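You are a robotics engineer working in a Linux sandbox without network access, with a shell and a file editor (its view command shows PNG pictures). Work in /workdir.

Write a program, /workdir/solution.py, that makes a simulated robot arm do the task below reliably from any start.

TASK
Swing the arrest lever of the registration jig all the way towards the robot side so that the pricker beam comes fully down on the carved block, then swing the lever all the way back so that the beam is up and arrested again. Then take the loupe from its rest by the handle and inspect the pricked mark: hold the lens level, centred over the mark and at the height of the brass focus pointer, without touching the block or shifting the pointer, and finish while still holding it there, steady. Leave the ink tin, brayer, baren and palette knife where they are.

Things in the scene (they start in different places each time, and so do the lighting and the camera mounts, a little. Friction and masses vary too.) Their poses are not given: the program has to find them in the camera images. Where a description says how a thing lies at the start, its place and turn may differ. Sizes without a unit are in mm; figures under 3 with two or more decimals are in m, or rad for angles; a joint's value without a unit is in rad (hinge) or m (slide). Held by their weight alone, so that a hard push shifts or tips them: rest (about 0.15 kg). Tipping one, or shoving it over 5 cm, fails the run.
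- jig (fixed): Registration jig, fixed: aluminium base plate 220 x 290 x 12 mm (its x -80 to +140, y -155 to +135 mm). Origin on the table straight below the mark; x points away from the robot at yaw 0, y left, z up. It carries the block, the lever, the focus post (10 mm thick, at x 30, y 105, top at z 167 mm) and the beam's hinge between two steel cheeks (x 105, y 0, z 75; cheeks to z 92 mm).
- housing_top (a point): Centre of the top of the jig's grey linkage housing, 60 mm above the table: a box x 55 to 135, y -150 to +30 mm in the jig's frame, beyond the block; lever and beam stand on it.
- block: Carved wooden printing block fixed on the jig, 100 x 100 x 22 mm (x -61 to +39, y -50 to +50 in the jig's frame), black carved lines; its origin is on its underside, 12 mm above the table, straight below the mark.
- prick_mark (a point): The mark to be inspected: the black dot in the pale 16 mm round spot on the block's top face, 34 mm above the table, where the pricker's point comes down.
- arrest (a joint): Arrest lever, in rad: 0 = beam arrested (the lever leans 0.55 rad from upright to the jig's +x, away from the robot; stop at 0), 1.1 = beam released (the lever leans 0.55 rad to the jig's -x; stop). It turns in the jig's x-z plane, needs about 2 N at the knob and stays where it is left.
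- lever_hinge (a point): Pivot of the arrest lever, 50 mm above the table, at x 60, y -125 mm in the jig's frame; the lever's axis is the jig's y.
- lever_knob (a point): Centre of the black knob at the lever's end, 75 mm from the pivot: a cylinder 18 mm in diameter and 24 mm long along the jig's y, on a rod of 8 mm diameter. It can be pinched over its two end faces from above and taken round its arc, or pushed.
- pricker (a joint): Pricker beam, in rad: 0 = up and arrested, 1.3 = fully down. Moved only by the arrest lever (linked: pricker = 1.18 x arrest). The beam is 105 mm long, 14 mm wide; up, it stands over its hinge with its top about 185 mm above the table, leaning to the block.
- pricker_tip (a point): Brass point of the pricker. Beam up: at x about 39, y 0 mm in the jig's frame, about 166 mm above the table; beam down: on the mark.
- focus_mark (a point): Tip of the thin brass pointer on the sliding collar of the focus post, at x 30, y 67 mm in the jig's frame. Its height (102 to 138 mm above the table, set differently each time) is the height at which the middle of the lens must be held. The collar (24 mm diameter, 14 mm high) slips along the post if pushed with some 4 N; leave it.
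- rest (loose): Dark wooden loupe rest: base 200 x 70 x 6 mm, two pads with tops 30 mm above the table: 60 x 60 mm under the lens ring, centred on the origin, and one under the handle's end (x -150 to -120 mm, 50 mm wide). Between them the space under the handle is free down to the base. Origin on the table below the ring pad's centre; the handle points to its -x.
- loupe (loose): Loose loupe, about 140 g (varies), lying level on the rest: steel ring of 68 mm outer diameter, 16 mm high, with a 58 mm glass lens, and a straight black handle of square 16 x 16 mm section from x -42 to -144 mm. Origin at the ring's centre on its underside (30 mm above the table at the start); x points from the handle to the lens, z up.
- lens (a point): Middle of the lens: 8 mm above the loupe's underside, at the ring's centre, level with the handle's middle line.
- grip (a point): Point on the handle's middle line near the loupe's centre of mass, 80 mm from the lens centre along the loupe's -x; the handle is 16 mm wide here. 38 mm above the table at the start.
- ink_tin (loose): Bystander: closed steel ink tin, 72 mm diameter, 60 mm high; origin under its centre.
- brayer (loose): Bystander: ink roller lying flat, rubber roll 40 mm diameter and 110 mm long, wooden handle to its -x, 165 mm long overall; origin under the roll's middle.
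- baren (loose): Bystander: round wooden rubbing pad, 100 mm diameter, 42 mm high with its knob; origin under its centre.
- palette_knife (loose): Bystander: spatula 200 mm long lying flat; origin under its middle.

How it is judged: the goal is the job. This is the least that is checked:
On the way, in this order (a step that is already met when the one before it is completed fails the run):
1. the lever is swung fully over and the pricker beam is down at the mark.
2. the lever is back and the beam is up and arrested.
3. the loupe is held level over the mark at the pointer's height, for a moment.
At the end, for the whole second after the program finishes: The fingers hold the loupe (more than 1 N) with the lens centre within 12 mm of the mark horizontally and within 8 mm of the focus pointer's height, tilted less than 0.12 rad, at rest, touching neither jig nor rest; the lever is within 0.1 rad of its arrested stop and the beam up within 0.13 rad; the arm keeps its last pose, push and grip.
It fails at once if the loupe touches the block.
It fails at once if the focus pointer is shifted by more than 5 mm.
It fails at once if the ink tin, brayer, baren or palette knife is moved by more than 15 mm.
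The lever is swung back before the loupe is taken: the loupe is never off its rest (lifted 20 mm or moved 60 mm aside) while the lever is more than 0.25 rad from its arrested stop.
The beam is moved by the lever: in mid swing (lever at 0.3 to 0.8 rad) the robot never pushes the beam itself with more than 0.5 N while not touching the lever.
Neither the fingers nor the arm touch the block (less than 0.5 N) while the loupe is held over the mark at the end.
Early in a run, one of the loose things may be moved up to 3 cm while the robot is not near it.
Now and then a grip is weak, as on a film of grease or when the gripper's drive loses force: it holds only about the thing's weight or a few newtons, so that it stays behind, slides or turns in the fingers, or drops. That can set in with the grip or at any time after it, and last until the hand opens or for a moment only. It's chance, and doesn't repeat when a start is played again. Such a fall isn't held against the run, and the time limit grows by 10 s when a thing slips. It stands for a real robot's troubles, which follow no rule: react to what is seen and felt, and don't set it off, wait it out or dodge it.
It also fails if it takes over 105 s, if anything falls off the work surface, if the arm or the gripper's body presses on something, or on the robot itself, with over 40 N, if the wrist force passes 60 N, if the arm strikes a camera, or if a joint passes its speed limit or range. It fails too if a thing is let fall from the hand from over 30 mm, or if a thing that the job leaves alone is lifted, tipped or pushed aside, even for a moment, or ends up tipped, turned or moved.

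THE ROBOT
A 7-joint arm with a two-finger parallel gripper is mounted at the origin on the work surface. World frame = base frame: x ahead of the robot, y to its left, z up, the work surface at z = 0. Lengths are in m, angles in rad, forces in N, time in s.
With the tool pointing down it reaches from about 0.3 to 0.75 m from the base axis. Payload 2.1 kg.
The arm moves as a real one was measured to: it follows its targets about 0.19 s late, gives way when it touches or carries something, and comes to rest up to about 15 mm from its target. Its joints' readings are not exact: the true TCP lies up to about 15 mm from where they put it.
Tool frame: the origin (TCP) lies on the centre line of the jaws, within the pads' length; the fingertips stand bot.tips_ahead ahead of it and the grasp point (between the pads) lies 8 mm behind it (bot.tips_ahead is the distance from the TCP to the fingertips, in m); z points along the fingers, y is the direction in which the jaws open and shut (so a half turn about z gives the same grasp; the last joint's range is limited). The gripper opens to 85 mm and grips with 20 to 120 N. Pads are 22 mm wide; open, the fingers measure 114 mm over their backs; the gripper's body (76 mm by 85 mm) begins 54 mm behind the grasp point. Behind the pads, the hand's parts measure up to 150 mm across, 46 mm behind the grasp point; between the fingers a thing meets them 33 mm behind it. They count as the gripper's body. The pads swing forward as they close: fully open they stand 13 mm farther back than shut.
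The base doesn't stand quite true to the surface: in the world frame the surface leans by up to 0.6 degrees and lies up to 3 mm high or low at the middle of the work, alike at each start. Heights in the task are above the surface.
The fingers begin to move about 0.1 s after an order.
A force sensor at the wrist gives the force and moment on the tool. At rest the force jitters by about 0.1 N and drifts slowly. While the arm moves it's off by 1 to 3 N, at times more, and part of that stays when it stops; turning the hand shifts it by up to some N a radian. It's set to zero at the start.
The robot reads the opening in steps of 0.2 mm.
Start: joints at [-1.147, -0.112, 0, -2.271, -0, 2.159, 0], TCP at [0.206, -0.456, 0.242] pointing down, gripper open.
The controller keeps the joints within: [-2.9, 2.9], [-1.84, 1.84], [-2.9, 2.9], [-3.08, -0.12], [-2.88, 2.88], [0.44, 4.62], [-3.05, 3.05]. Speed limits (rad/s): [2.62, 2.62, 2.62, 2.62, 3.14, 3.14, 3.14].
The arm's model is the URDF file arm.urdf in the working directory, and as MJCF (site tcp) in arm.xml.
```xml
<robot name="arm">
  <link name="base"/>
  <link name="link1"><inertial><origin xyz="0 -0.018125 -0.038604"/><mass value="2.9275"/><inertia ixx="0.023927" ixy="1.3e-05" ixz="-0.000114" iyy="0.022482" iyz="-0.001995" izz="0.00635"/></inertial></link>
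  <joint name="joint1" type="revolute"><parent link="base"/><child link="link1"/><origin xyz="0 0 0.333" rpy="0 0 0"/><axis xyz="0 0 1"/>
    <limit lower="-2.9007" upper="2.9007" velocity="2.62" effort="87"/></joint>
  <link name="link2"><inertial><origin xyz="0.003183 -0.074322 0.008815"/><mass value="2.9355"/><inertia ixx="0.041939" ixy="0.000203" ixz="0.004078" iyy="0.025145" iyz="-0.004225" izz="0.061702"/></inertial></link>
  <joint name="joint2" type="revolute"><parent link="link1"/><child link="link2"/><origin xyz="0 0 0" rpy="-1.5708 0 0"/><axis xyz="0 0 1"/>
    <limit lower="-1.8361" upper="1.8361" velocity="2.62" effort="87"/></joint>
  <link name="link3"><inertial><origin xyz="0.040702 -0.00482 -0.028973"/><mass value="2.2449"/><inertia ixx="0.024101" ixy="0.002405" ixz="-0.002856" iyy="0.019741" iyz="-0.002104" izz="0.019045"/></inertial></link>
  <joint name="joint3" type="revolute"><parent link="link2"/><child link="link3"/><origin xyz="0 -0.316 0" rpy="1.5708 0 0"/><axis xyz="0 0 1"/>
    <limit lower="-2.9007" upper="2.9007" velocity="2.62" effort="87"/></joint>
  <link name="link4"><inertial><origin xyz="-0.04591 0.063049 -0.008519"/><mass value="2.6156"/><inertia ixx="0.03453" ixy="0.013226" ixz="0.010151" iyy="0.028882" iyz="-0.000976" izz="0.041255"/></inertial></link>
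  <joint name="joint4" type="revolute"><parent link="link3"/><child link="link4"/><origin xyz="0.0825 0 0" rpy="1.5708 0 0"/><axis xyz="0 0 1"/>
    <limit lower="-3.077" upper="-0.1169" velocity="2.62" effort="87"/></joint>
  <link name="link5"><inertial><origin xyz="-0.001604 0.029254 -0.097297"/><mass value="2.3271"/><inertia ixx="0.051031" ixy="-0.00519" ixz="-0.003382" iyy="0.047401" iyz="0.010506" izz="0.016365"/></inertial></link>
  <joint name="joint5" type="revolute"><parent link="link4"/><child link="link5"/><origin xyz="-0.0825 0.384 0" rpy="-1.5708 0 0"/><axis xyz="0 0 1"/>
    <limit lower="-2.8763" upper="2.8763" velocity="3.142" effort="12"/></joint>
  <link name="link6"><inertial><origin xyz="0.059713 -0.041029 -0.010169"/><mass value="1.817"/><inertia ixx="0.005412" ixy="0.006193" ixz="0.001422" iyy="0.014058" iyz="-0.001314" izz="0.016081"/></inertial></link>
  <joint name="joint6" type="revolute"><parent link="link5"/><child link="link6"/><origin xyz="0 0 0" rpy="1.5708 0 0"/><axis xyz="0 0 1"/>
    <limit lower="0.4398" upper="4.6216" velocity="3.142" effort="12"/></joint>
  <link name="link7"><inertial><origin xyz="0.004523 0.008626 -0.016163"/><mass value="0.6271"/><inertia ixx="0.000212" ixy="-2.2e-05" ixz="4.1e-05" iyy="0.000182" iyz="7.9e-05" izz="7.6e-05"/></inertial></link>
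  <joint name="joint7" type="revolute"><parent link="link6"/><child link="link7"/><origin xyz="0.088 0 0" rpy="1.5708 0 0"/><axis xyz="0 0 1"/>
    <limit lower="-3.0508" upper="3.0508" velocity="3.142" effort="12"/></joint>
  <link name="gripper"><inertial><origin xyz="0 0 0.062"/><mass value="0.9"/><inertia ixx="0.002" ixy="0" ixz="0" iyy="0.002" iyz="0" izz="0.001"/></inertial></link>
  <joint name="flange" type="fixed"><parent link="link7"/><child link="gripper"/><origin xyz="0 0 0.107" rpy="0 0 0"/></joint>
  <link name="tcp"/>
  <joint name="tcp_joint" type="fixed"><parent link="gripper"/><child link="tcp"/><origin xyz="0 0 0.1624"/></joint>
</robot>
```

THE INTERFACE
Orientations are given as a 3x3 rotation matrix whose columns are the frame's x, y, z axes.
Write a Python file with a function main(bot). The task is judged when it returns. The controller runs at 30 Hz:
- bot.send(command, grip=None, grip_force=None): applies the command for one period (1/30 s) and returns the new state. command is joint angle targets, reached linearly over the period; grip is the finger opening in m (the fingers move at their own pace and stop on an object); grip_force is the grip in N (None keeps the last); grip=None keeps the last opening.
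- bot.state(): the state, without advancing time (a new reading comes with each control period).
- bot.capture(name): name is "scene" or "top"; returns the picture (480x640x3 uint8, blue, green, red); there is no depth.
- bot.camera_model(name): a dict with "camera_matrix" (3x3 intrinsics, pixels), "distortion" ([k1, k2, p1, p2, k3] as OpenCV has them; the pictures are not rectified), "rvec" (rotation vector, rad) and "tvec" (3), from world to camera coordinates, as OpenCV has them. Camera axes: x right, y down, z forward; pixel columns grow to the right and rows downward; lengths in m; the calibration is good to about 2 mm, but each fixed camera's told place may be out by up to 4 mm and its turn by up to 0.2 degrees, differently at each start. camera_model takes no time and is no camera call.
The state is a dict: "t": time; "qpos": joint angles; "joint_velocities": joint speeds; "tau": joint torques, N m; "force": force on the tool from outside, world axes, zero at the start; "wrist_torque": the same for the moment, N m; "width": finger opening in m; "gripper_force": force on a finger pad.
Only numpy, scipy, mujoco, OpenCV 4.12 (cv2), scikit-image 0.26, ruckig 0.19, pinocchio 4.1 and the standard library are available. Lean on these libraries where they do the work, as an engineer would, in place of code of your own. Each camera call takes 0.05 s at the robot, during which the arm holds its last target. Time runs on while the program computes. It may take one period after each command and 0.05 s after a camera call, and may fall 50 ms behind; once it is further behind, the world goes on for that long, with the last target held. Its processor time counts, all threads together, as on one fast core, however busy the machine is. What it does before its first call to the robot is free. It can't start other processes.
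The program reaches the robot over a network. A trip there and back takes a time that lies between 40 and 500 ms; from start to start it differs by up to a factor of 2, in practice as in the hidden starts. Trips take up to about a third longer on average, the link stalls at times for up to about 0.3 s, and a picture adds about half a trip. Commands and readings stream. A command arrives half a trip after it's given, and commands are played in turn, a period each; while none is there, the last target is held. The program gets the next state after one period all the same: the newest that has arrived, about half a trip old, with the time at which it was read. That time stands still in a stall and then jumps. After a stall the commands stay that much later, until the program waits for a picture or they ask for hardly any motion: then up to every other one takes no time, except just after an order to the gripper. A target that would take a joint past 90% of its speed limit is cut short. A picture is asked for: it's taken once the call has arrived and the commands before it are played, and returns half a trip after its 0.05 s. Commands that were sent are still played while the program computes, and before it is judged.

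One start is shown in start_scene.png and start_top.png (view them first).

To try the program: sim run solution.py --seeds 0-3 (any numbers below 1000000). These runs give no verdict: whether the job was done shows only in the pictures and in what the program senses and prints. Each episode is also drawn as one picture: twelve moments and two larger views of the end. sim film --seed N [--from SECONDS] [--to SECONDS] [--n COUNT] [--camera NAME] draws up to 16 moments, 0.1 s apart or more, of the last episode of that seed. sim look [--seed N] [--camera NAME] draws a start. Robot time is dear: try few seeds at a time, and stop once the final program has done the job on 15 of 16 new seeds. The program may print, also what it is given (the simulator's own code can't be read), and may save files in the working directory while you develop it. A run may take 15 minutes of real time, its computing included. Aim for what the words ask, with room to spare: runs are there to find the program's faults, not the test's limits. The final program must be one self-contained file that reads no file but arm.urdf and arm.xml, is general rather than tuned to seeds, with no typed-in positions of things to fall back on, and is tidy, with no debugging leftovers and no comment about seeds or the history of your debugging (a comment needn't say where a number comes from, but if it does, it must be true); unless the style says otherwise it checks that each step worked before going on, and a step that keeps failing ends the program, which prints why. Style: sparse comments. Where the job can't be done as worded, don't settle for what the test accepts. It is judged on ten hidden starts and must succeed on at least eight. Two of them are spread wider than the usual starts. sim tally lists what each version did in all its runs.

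View /workdir/start_scene.png

View /workdir/start_top.png

```bash
cd /workdir; ls -la; cat arm.xml; sim --help; nproc
```

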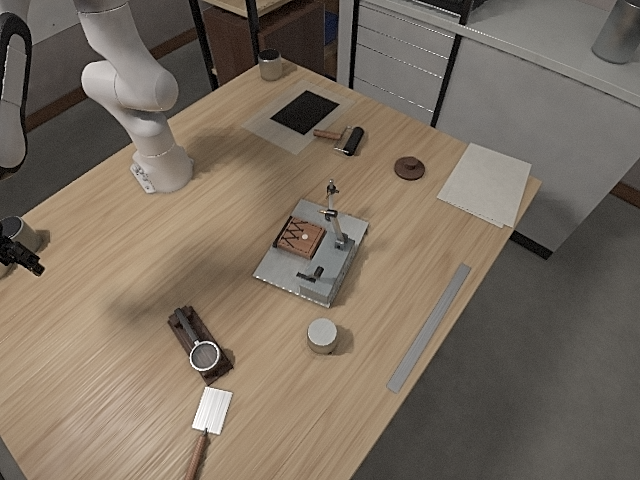

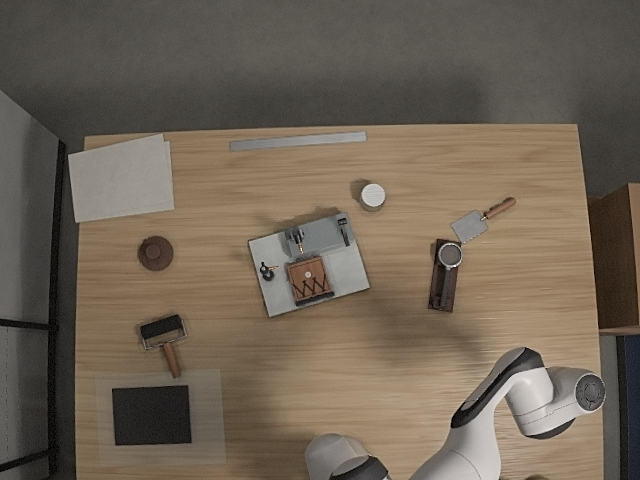

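```text
total 876
drwxr-xr-x  3 agent agent   4096 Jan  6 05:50 .
drwxr-xr-x 23 root  root    4096 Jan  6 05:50 ..
-rw-r--r--  1 agent agent   3548 Jan  1  1970 arm.urdf
-rw-r--r--  1 agent agent   2519 Jan  1  1970 arm.xml
drwxr-xr-x  2 agent agent   4096 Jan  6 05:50 pics
-rw-r--r--  1 agent agent 464440 Jan  1  1970 start_scene.png
-rw-r--r--  1 agent agent 406888 Jan  1  1970 start_top.png
<mujoco model="arm">
  <compiler angle="radian" eulerseq="XYZ"/>
  <worldbody>
    <body name="link1" pos="0 0 0.333" euler="0 0 0">
      <joint name="joint1" axis="0 0 1" range="-2.9007 2.9007" armature="0.254"/>
      <inertial pos="0 -0.018125 -0.038604" mass="2.9275" fullinertia="0.023927 0.022482 0.00635 1.3e-05 -0.000114 -0.001995"/>
      <body name="link2" pos="0 0 0" euler="-1.5708 0 0">
        <joint name="joint2" axis="0 0 1" range="-1.8361 1.8361" armature="0.169"/>
        <inertial pos="0.003183 -0.074322 0.008815" mass="2.9355" fullinertia="0.041939 0.025145 0.061702 0.000203 0.004078 -0.004225"/>
        <body name="link3" pos="0 -0.316 0" euler="1.5708 0 0">
          <joint name="joint3" axis="0 0 1" range="-2.9007 2.9007" armature="0.118"/>
          <inertial pos="0.040702 -0.00482 -0.028973" mass="2.2449" fullinertia="0.024101 0.019741 0.019045 0.002405 -0.002856 -0.002104"/>
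          <body name="link4" pos="0.0825 0 0" euler="1.5708 0 0">
            <joint name="joint4" axis="0 0 1" range="-3.077 -0.1169" armature="0.106"/>
            <inertial pos="-0.04591 0.063049 -0.008519" mass="2.6156" fullinertia="0.03453 0.028882 0.041255 0.013226 0.010151 -0.000976"/>
            <body name="link5" pos="-0.0825 0.384 0" euler="-1.5708 0 0">
              <joint name="joint5" axis="0 0 1" range="-2.8763 2.8763" armature="0.0643"/>
              <inertial pos="-0.001604 0.029254 -0.097297" mass="2.3271" fullinertia="0.051031 0.047401 0.016365 -0.00519 -0.003382 0.010506"/>
              <body name="link6" pos="0 0 0" euler="1.5708 0 0">
                <joint name="joint6" axis="0 0 1" range="0.4398 4.6216" armature="0.0464"/>
                <inertial pos="0.059713 -0.041029 -0.010169" mass="1.817" fullinertia="0.005412 0.014058 0.016081 0.006193 0.001422 -0.001314"/>
                <body name="link7" pos="0.088 0 0" euler="1.5708 0 0">
                  <joint name="joint7" axis="0 0 1" range="-3.0508 3.0508" armature="0.0324"/>
                  <inertial pos="0.004523 0.008626 -0.016163" mass="0.6271" fullinertia="0.000212 0.000182 7.6e-05 -2.2e-05 4.1e-05 7.9e-05"/>
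                  <body name="gripper" pos="0 0 0.107" euler="0 0 0">
                    <inertial pos="0 0 0.062" mass="0.9" diaginertia="0.002 0.002 0.001"/>
                    <site name="tcp" pos="0 0 0.1624"/>
                  </body>
                </body>
              </body>
            </body>
          </body>
        </body>
      </body>
    </body>
  </worldbody>
</mujoco>usage: sim [-h] {run,look,film,tally} ...

positional arguments:
  {run,look,film,tally}

options:
  -h, --help            show this help message and exit
4
```

```bash
cd /workdir; for c in run look film tally; do sim $c --help; done; ls pics
cat > cap.py <<'E'
import numpy as np, cv2, pickle, time, os
def main(bot):
    d={}
    for n in ("scene","top"):
        d[n]=[bot.capture(n) for _ in range(3)]
        d[n+"_m"]=bot.camera_model(n)
        print(n,d[n+"_m"], bot.state()['t'])
    print(bot.state(), bot.tips_ahead, [a for a in dir(bot) if a[0]!='_'])
    os.makedirs("caps",exist_ok=True)
    pickle.dump(d,open("caps/%d.pkl"%len(os.listdir("caps")),"wb"))
E
sim run cap.py --seeds 0
```

```text
usage: sim run [-h] [--seeds SEEDS] [--film] program

positional arguments:
  program

options:
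  -h, --help     show this help message and exit
  --seeds SEEDS
  --film
usage: sim look [-h] [--seed SEED] [--camera CAMERA]

options:
  -h, --help       show this help message and exit
  --seed SEED
  --camera CAMERA
usage: sim film [-h] [--seed SEED] [--from START] [--to STOP] [--n N]
                [--camera CAMERA]

options:
  -h, --help       show this help message and exit
  --seed SEED
  --from START
  --to STOP
  --n N
  --camera CAMERA
usage: sim tally [-h] [program]

positional arguments:
  program

options:
  -h, --help  show this help message and exit
seed 0: ran (3.21 s)
  peaks (forces smoothed over 0.04 s; joint_speed as a share of its limit): {'wrist_N': 0.06, 'joint_speed': 0.0}
  printed:
    scene {'camera_matrix': array([[370.66470889,   0.        , 318.47105176],
           [  0.        , 370.66470889, 241.19592595],
           [  0.        ,   0.        ,   1.        ]]), 'distortion': array([-0.07418615,  0.        ,  0.        ,  0.        ,  0.        ]), 'rvec': array([ 2.44288373,  0.83571713, -0.24443167]), 'tvec': array([-0.49177463, -0.20022761,  1.20113967])} 0.8583
    top {'camera_matrix': array([[610.47120239,   0.        , 315.28365768],
           [  0.        , 610.47120239, 235.36943795],
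           [  0.        ,   0.        ,   1.        ]]), 'distortion': array([-0.20179014,  0.        ,  0.        ,  0.        ,  0.        ]), 'rvec': array([ 2.1225882 , -2.13579943,  0.18190996]), 'tvec': array([0.04402048, 0.60253652, 1.60116178])} 1.8333
    {'t': 1.8333, 'qpos': array([-1.14700107e+00, -1.11249954e-01, -4.78569117e-07, -2.27143800e+00,
           -8.13410763e-07,  2.15923086e+00,  1.86493821e-06]), 'joint_velocities': array([-2.53878417e-05, -1.30577979e-03,  1.82717088e-03, -8.35967616e-04,
           -1.09773156e-03, -4.91939552e-04,  1.72297604e-03]), 'tau': array([-4.13736595e-02, -2.68712491e+01, -1.96590679e-01,  2.29296845e+01,
            7.05445713e-01,  2.38400597e+00,  2.30348020e-02]), 'force': array([ 0.08880626, -0.19644193, -0.24370104]), 'wrist_torque': array([-0.00012467, -0.0153957 , -0.00417314]), 'gripper_force': 0.0, 'width': 0.0854} 0.011 ['Unreachable', 'camera_model', 'capture', 'send', 'state', 'tips_ahead']
1 run
```

```bash
cd /workdir; sed -i 's/^        print(n.*//; s/^    print(bot.state.*//' cap.py; for s in 1 2 3 4 5 6 7 8 9 10 11; do sim run cap.py --seeds $s | head -1; done; sim look --seed 1; sim look --seed 1 --camera foo; ls pics caps
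python -c "
import pickle,cv2,numpy as np
D=[pickle.load(open('caps/%d.pkl'%i,'rb')) for i in range(12)]
for n in ('top','scene'):
    cv2.imwrite('m_%s.png'%n,np.vstack([np.hstack([D[i*3+j][n][0] for j in range(3)]) for i in range(4)]))
    for d in D:
        m=d[n+'_m'];R=cv2.Rodrigues(m['rvec'])[0];print(n,(-R.T@m['tvec']).round(3),m['camera_matrix'][0,0].round(1),m['distortion'][0].round(3), np.std(d[n][0].astype(float)-d[n][1]).round(2))
"
```

```text
seed 1: ran (3.04 s)
seed 2: ran (3.37 s)
seed 3: ran (4.23 s)
seed 4: ran (3.53 s)
seed 5: ran (3.58 s)
seed 6: ran (3.53 s)
seed 7: ran (4.35 s)
seed 8: ran (3.14 s)
seed 9: ran (3.05 s)
seed 10: ran (3.13 s)
seed 11: ran (3.14 s)
picture: /workdir/pics/look_1.png
caps:
0.pkl
1.pkl
10.pkl
11.pkl
2.pkl
3.pkl
4.pkl
5.pkl
6.pkl
7.pkl
8.pkl
9.pkl

pics:
look_1.png
top [0.317 0.036 1.681] 610.5 -0.202 3.17
top [0.302 0.046 1.704] 610.5 -0.202 3.16
top [0.312 0.064 1.707] 610.5 -0.202 3.57
top [0.325 0.047 1.708] 610.5 -0.202 3.42
top [0.303 0.033 1.708] 610.5 -0.202 3.06
top [0.311 0.058 1.695] 610.5 -0.202 3.49
top [0.339 0.032 1.696] 610.5 -0.202 3.0
top [0.299 0.037 1.687] 610.5 -0.202 3.16
top [0.333 0.056 1.698] 610.5 -0.202 3.29
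top [0.31  0.044 1.708] 610.5 -0.202 3.36
top [0.338 0.038 1.714] 610.5 -0.202 3.3
top [0.309 0.038 1.714] 610.5 -0.202 3.01
scene [ 0.891 -0.354  0.897] 370.7 -0.074 3.81
scene [ 0.893 -0.375  0.861] 370.7 -0.074 3.6
scene [ 0.911 -0.349  0.885] 370.7 -0.074 3.74
scene [ 0.91  -0.365  0.886] 370.7 -0.074 3.5
scene [ 0.908 -0.339  0.884] 370.7 -0.074 3.58
scene [ 0.897 -0.367  0.884] 370.7 -0.074 3.94
scene [ 0.892 -0.361  0.89 ] 370.7 -0.074 3.43
scene [ 0.886 -0.372  0.86 ] 370.7 -0.074 3.54
scene [ 0.923 -0.355  0.859] 370.7 -0.074 3.34
scene [ 0.9   -0.347  0.871] 370.7 -0.074 3.57
scene [ 0.894 -0.35   0.882] 370.7 -0.074 3.58
scene [ 0.886 -0.338  0.884] 370.7 -0.074 3.37
refused: cameras: scene, top
```

View /workdir/m_top.png

View /workdir/m_scene.png

View /workdir/pics/look_1.png

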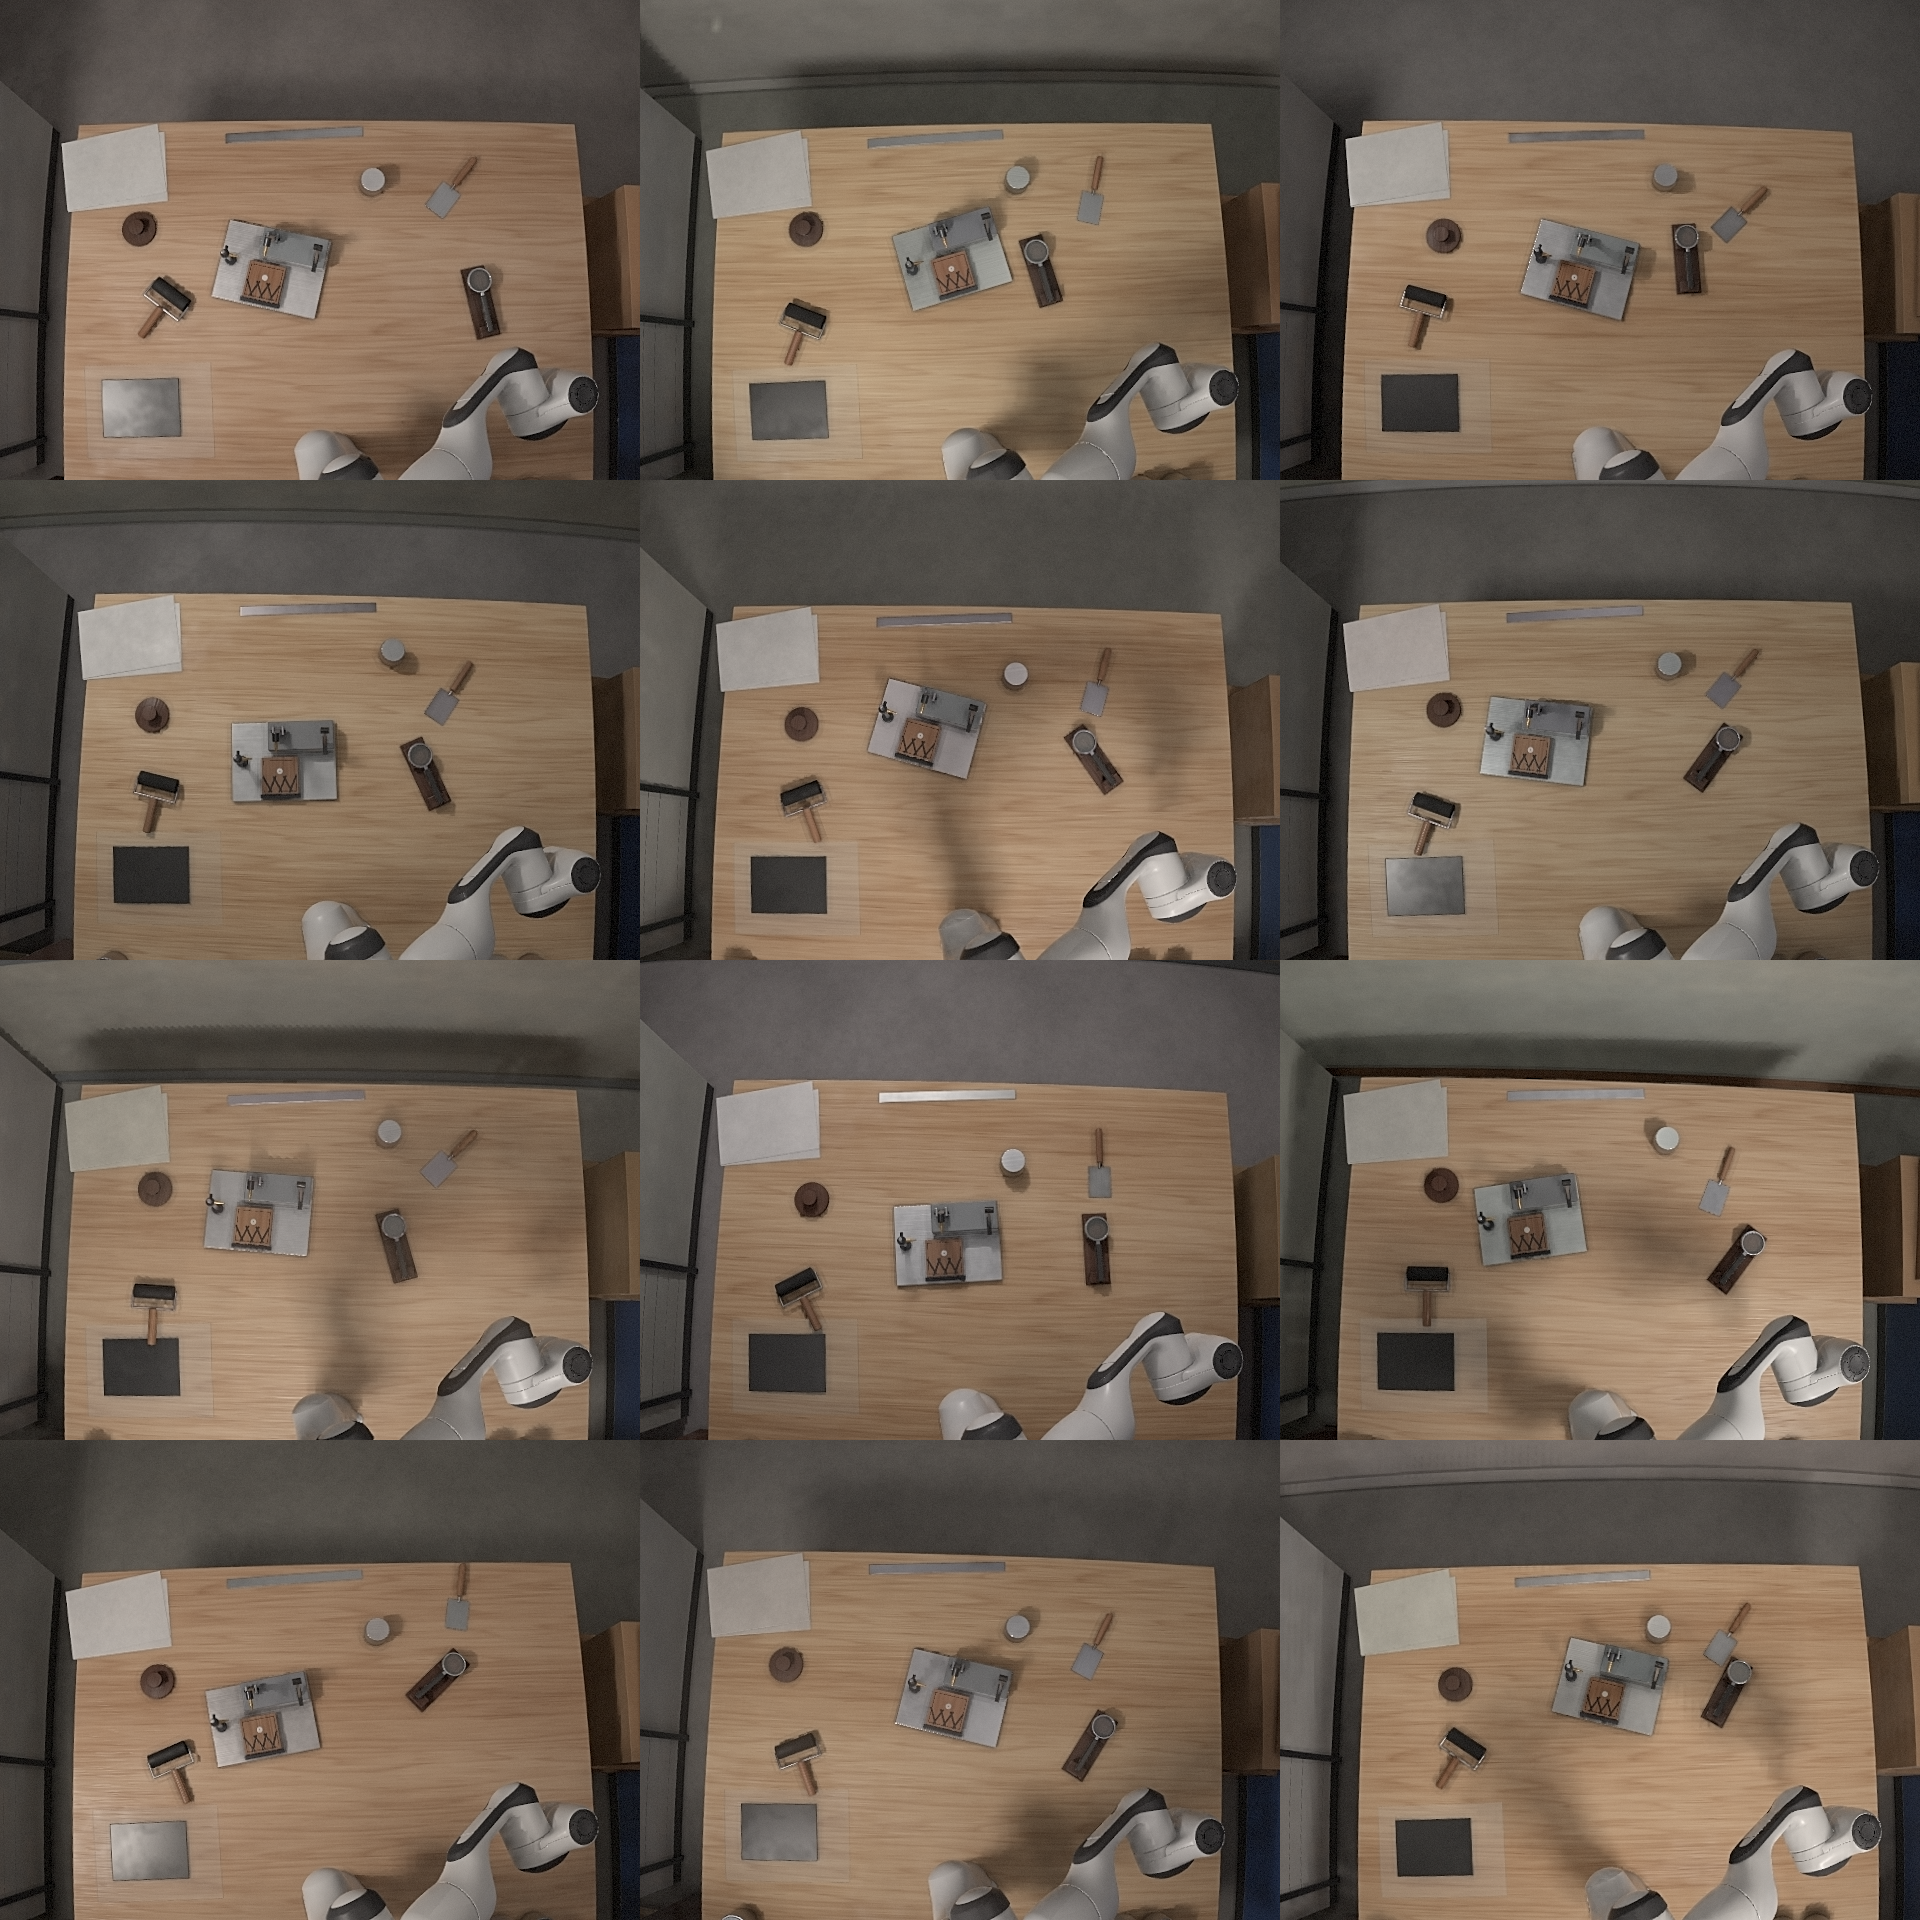

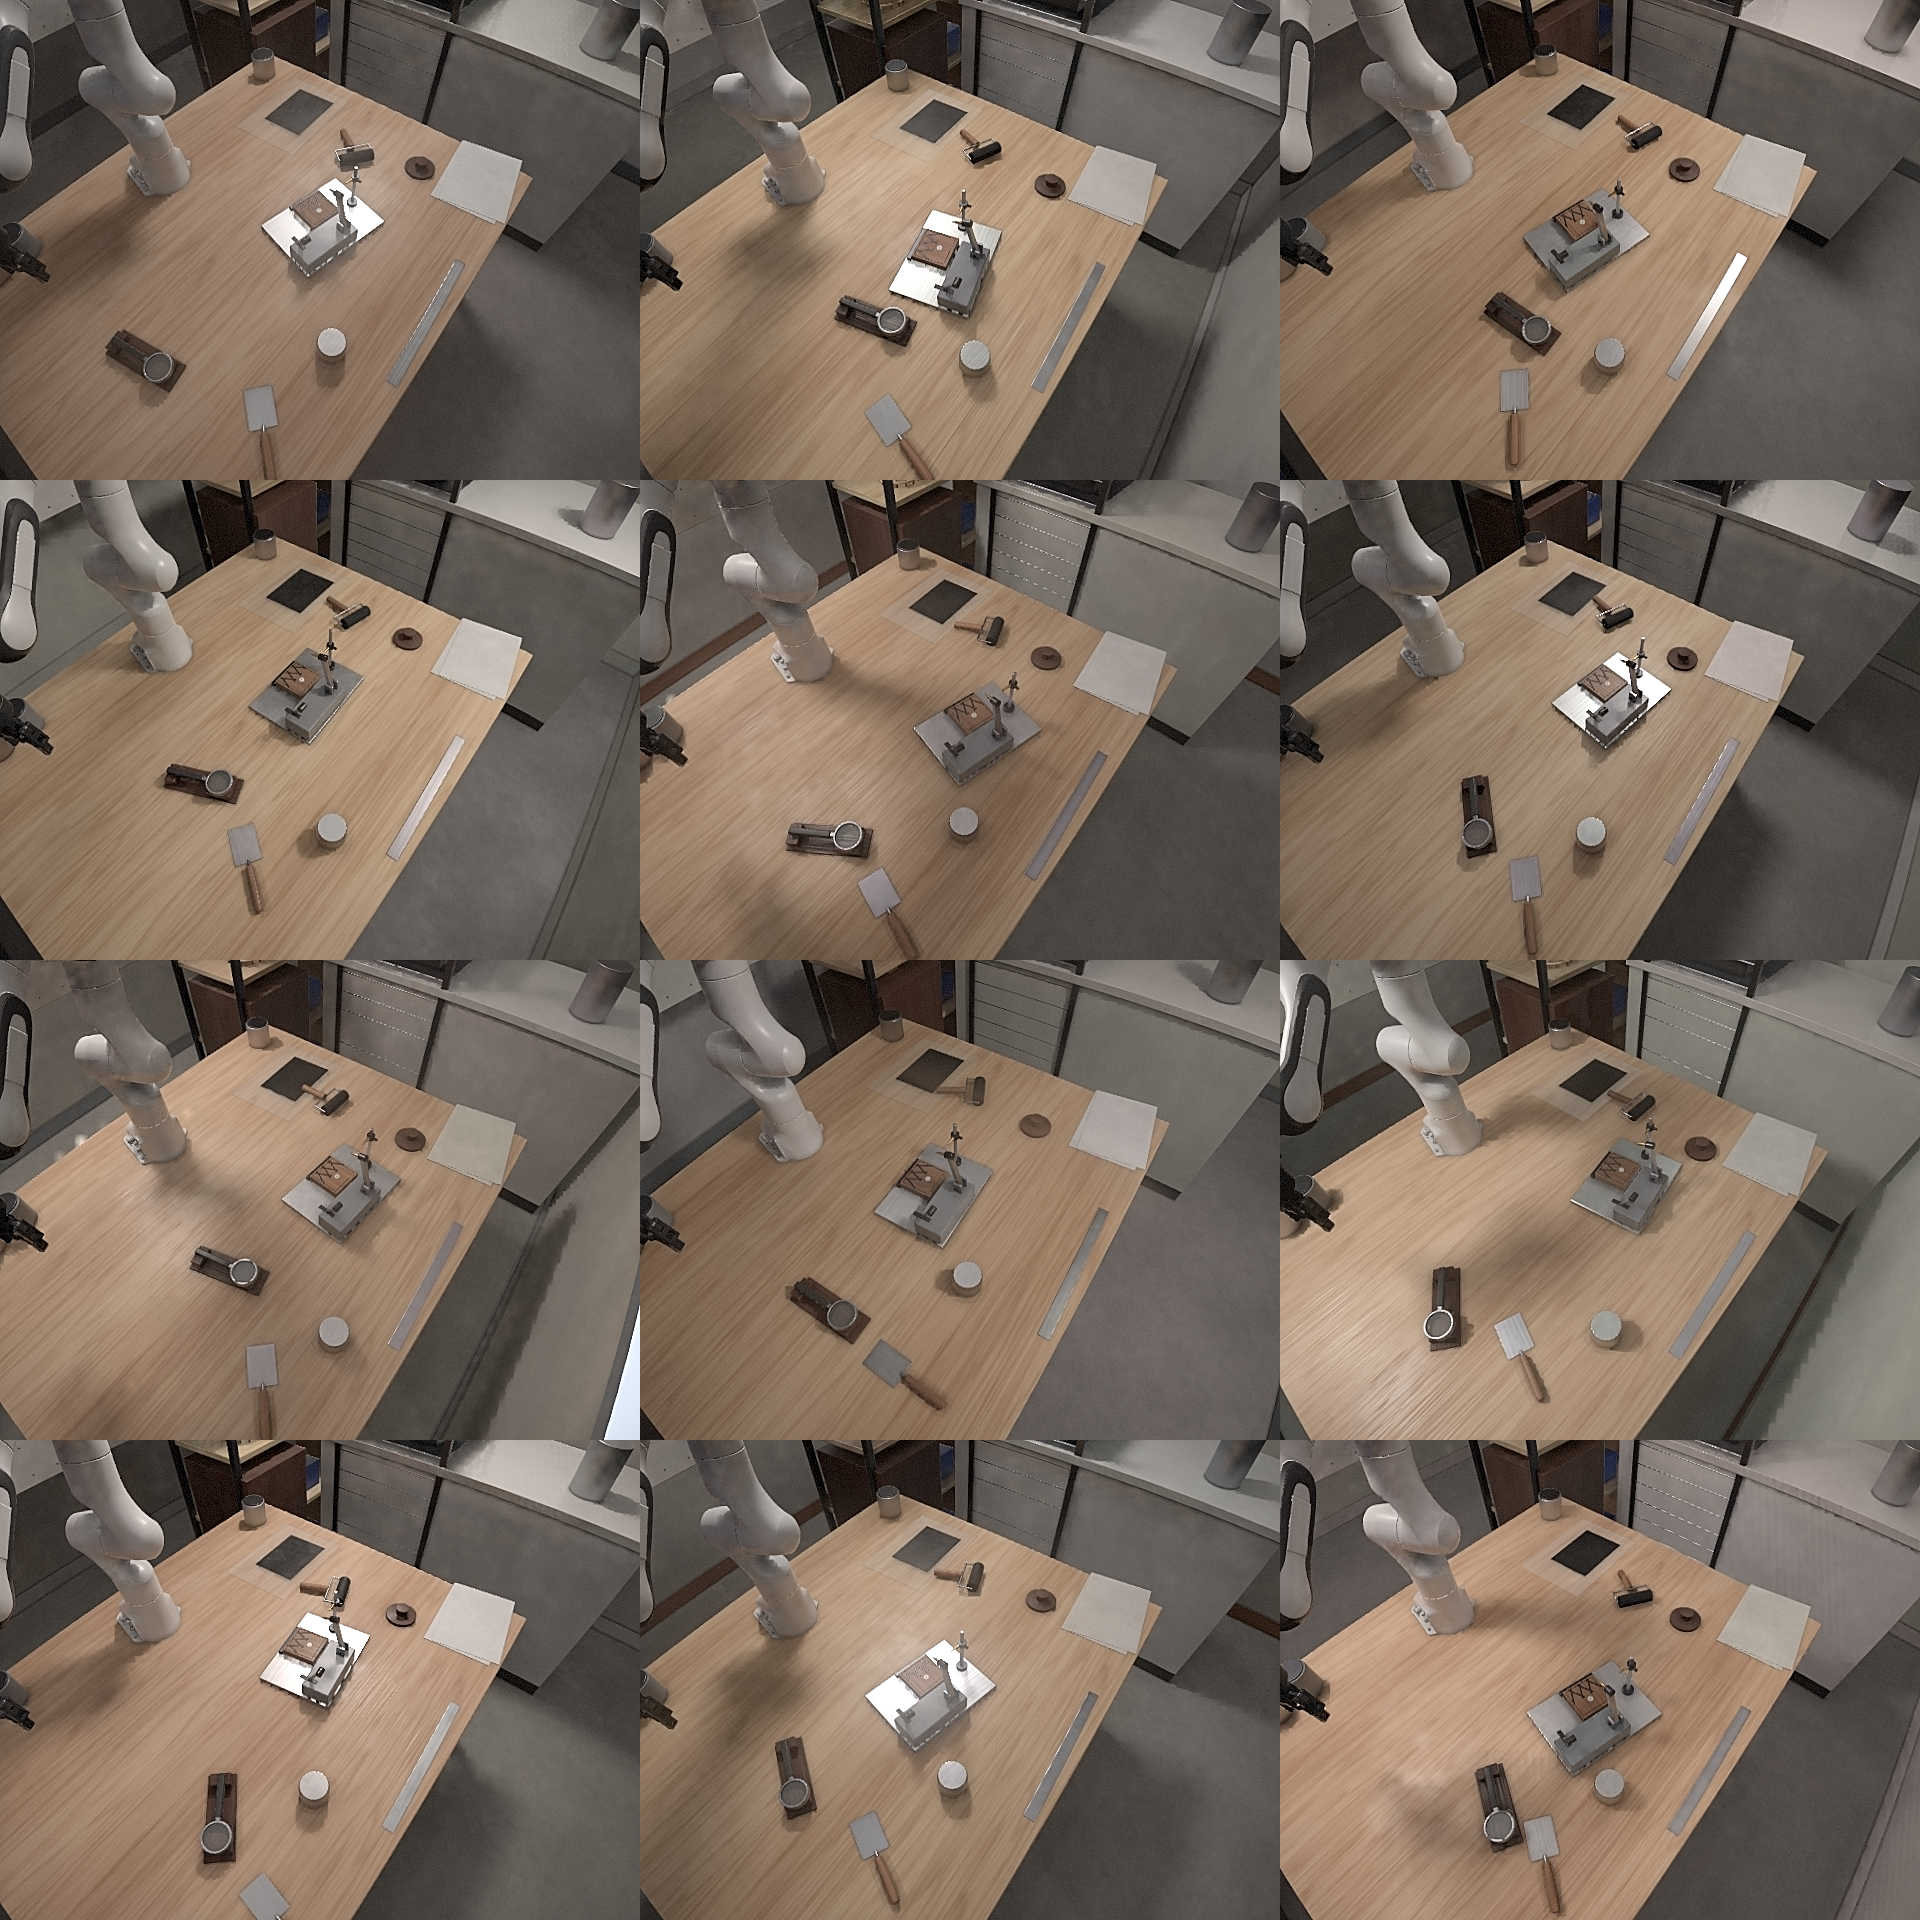

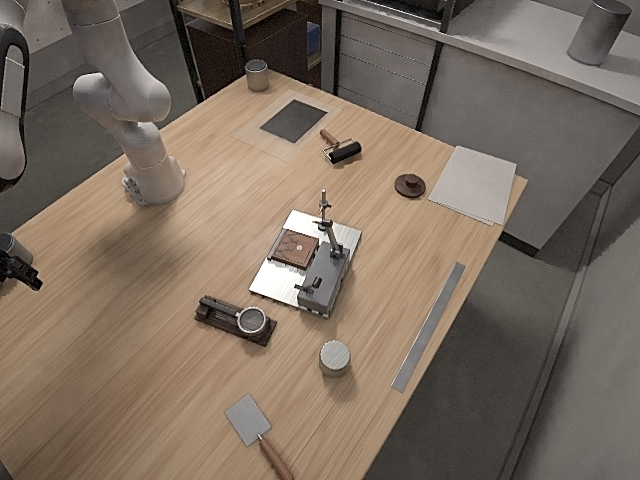

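```bash
cd /workdir; cat > z.py <<'E'
import pickle,cv2,numpy as np
D=[pickle.load(open('caps/%d.pkl'%i,'rb')) for i in range(12)]
def crop(i,n,c,h=75,s=6):
    im=np.mean(D[i][n],0).astype(np.uint8)
    return cv2.resize(im[c[1]-h:c[1]+h,c[0]-h:c[0]+h],None,fx=s,fy=s,interpolation=cv2.INTER_CUBIC)
cv2.imwrite('z.png',np.vstack([np.hstack([crop(3,'top',(285,280)),crop(3,'scene',(305,205))]),np.hstack([crop(10,'top',(315,255)),crop(10,'scene',(292,245))])]))
cv2.imwrite('z2.png',np.vstack([np.hstack([crop(3,'top',(425,295),50,8),crop(3,'scene',(203,305),50,8)]),np.hstack([crop(7,'top',(457,290),50,8),crop(7,'scene',(190,350),50,8)])]))
E
python z.py
```

View /workdir/z.png

View /workdir/z2.png

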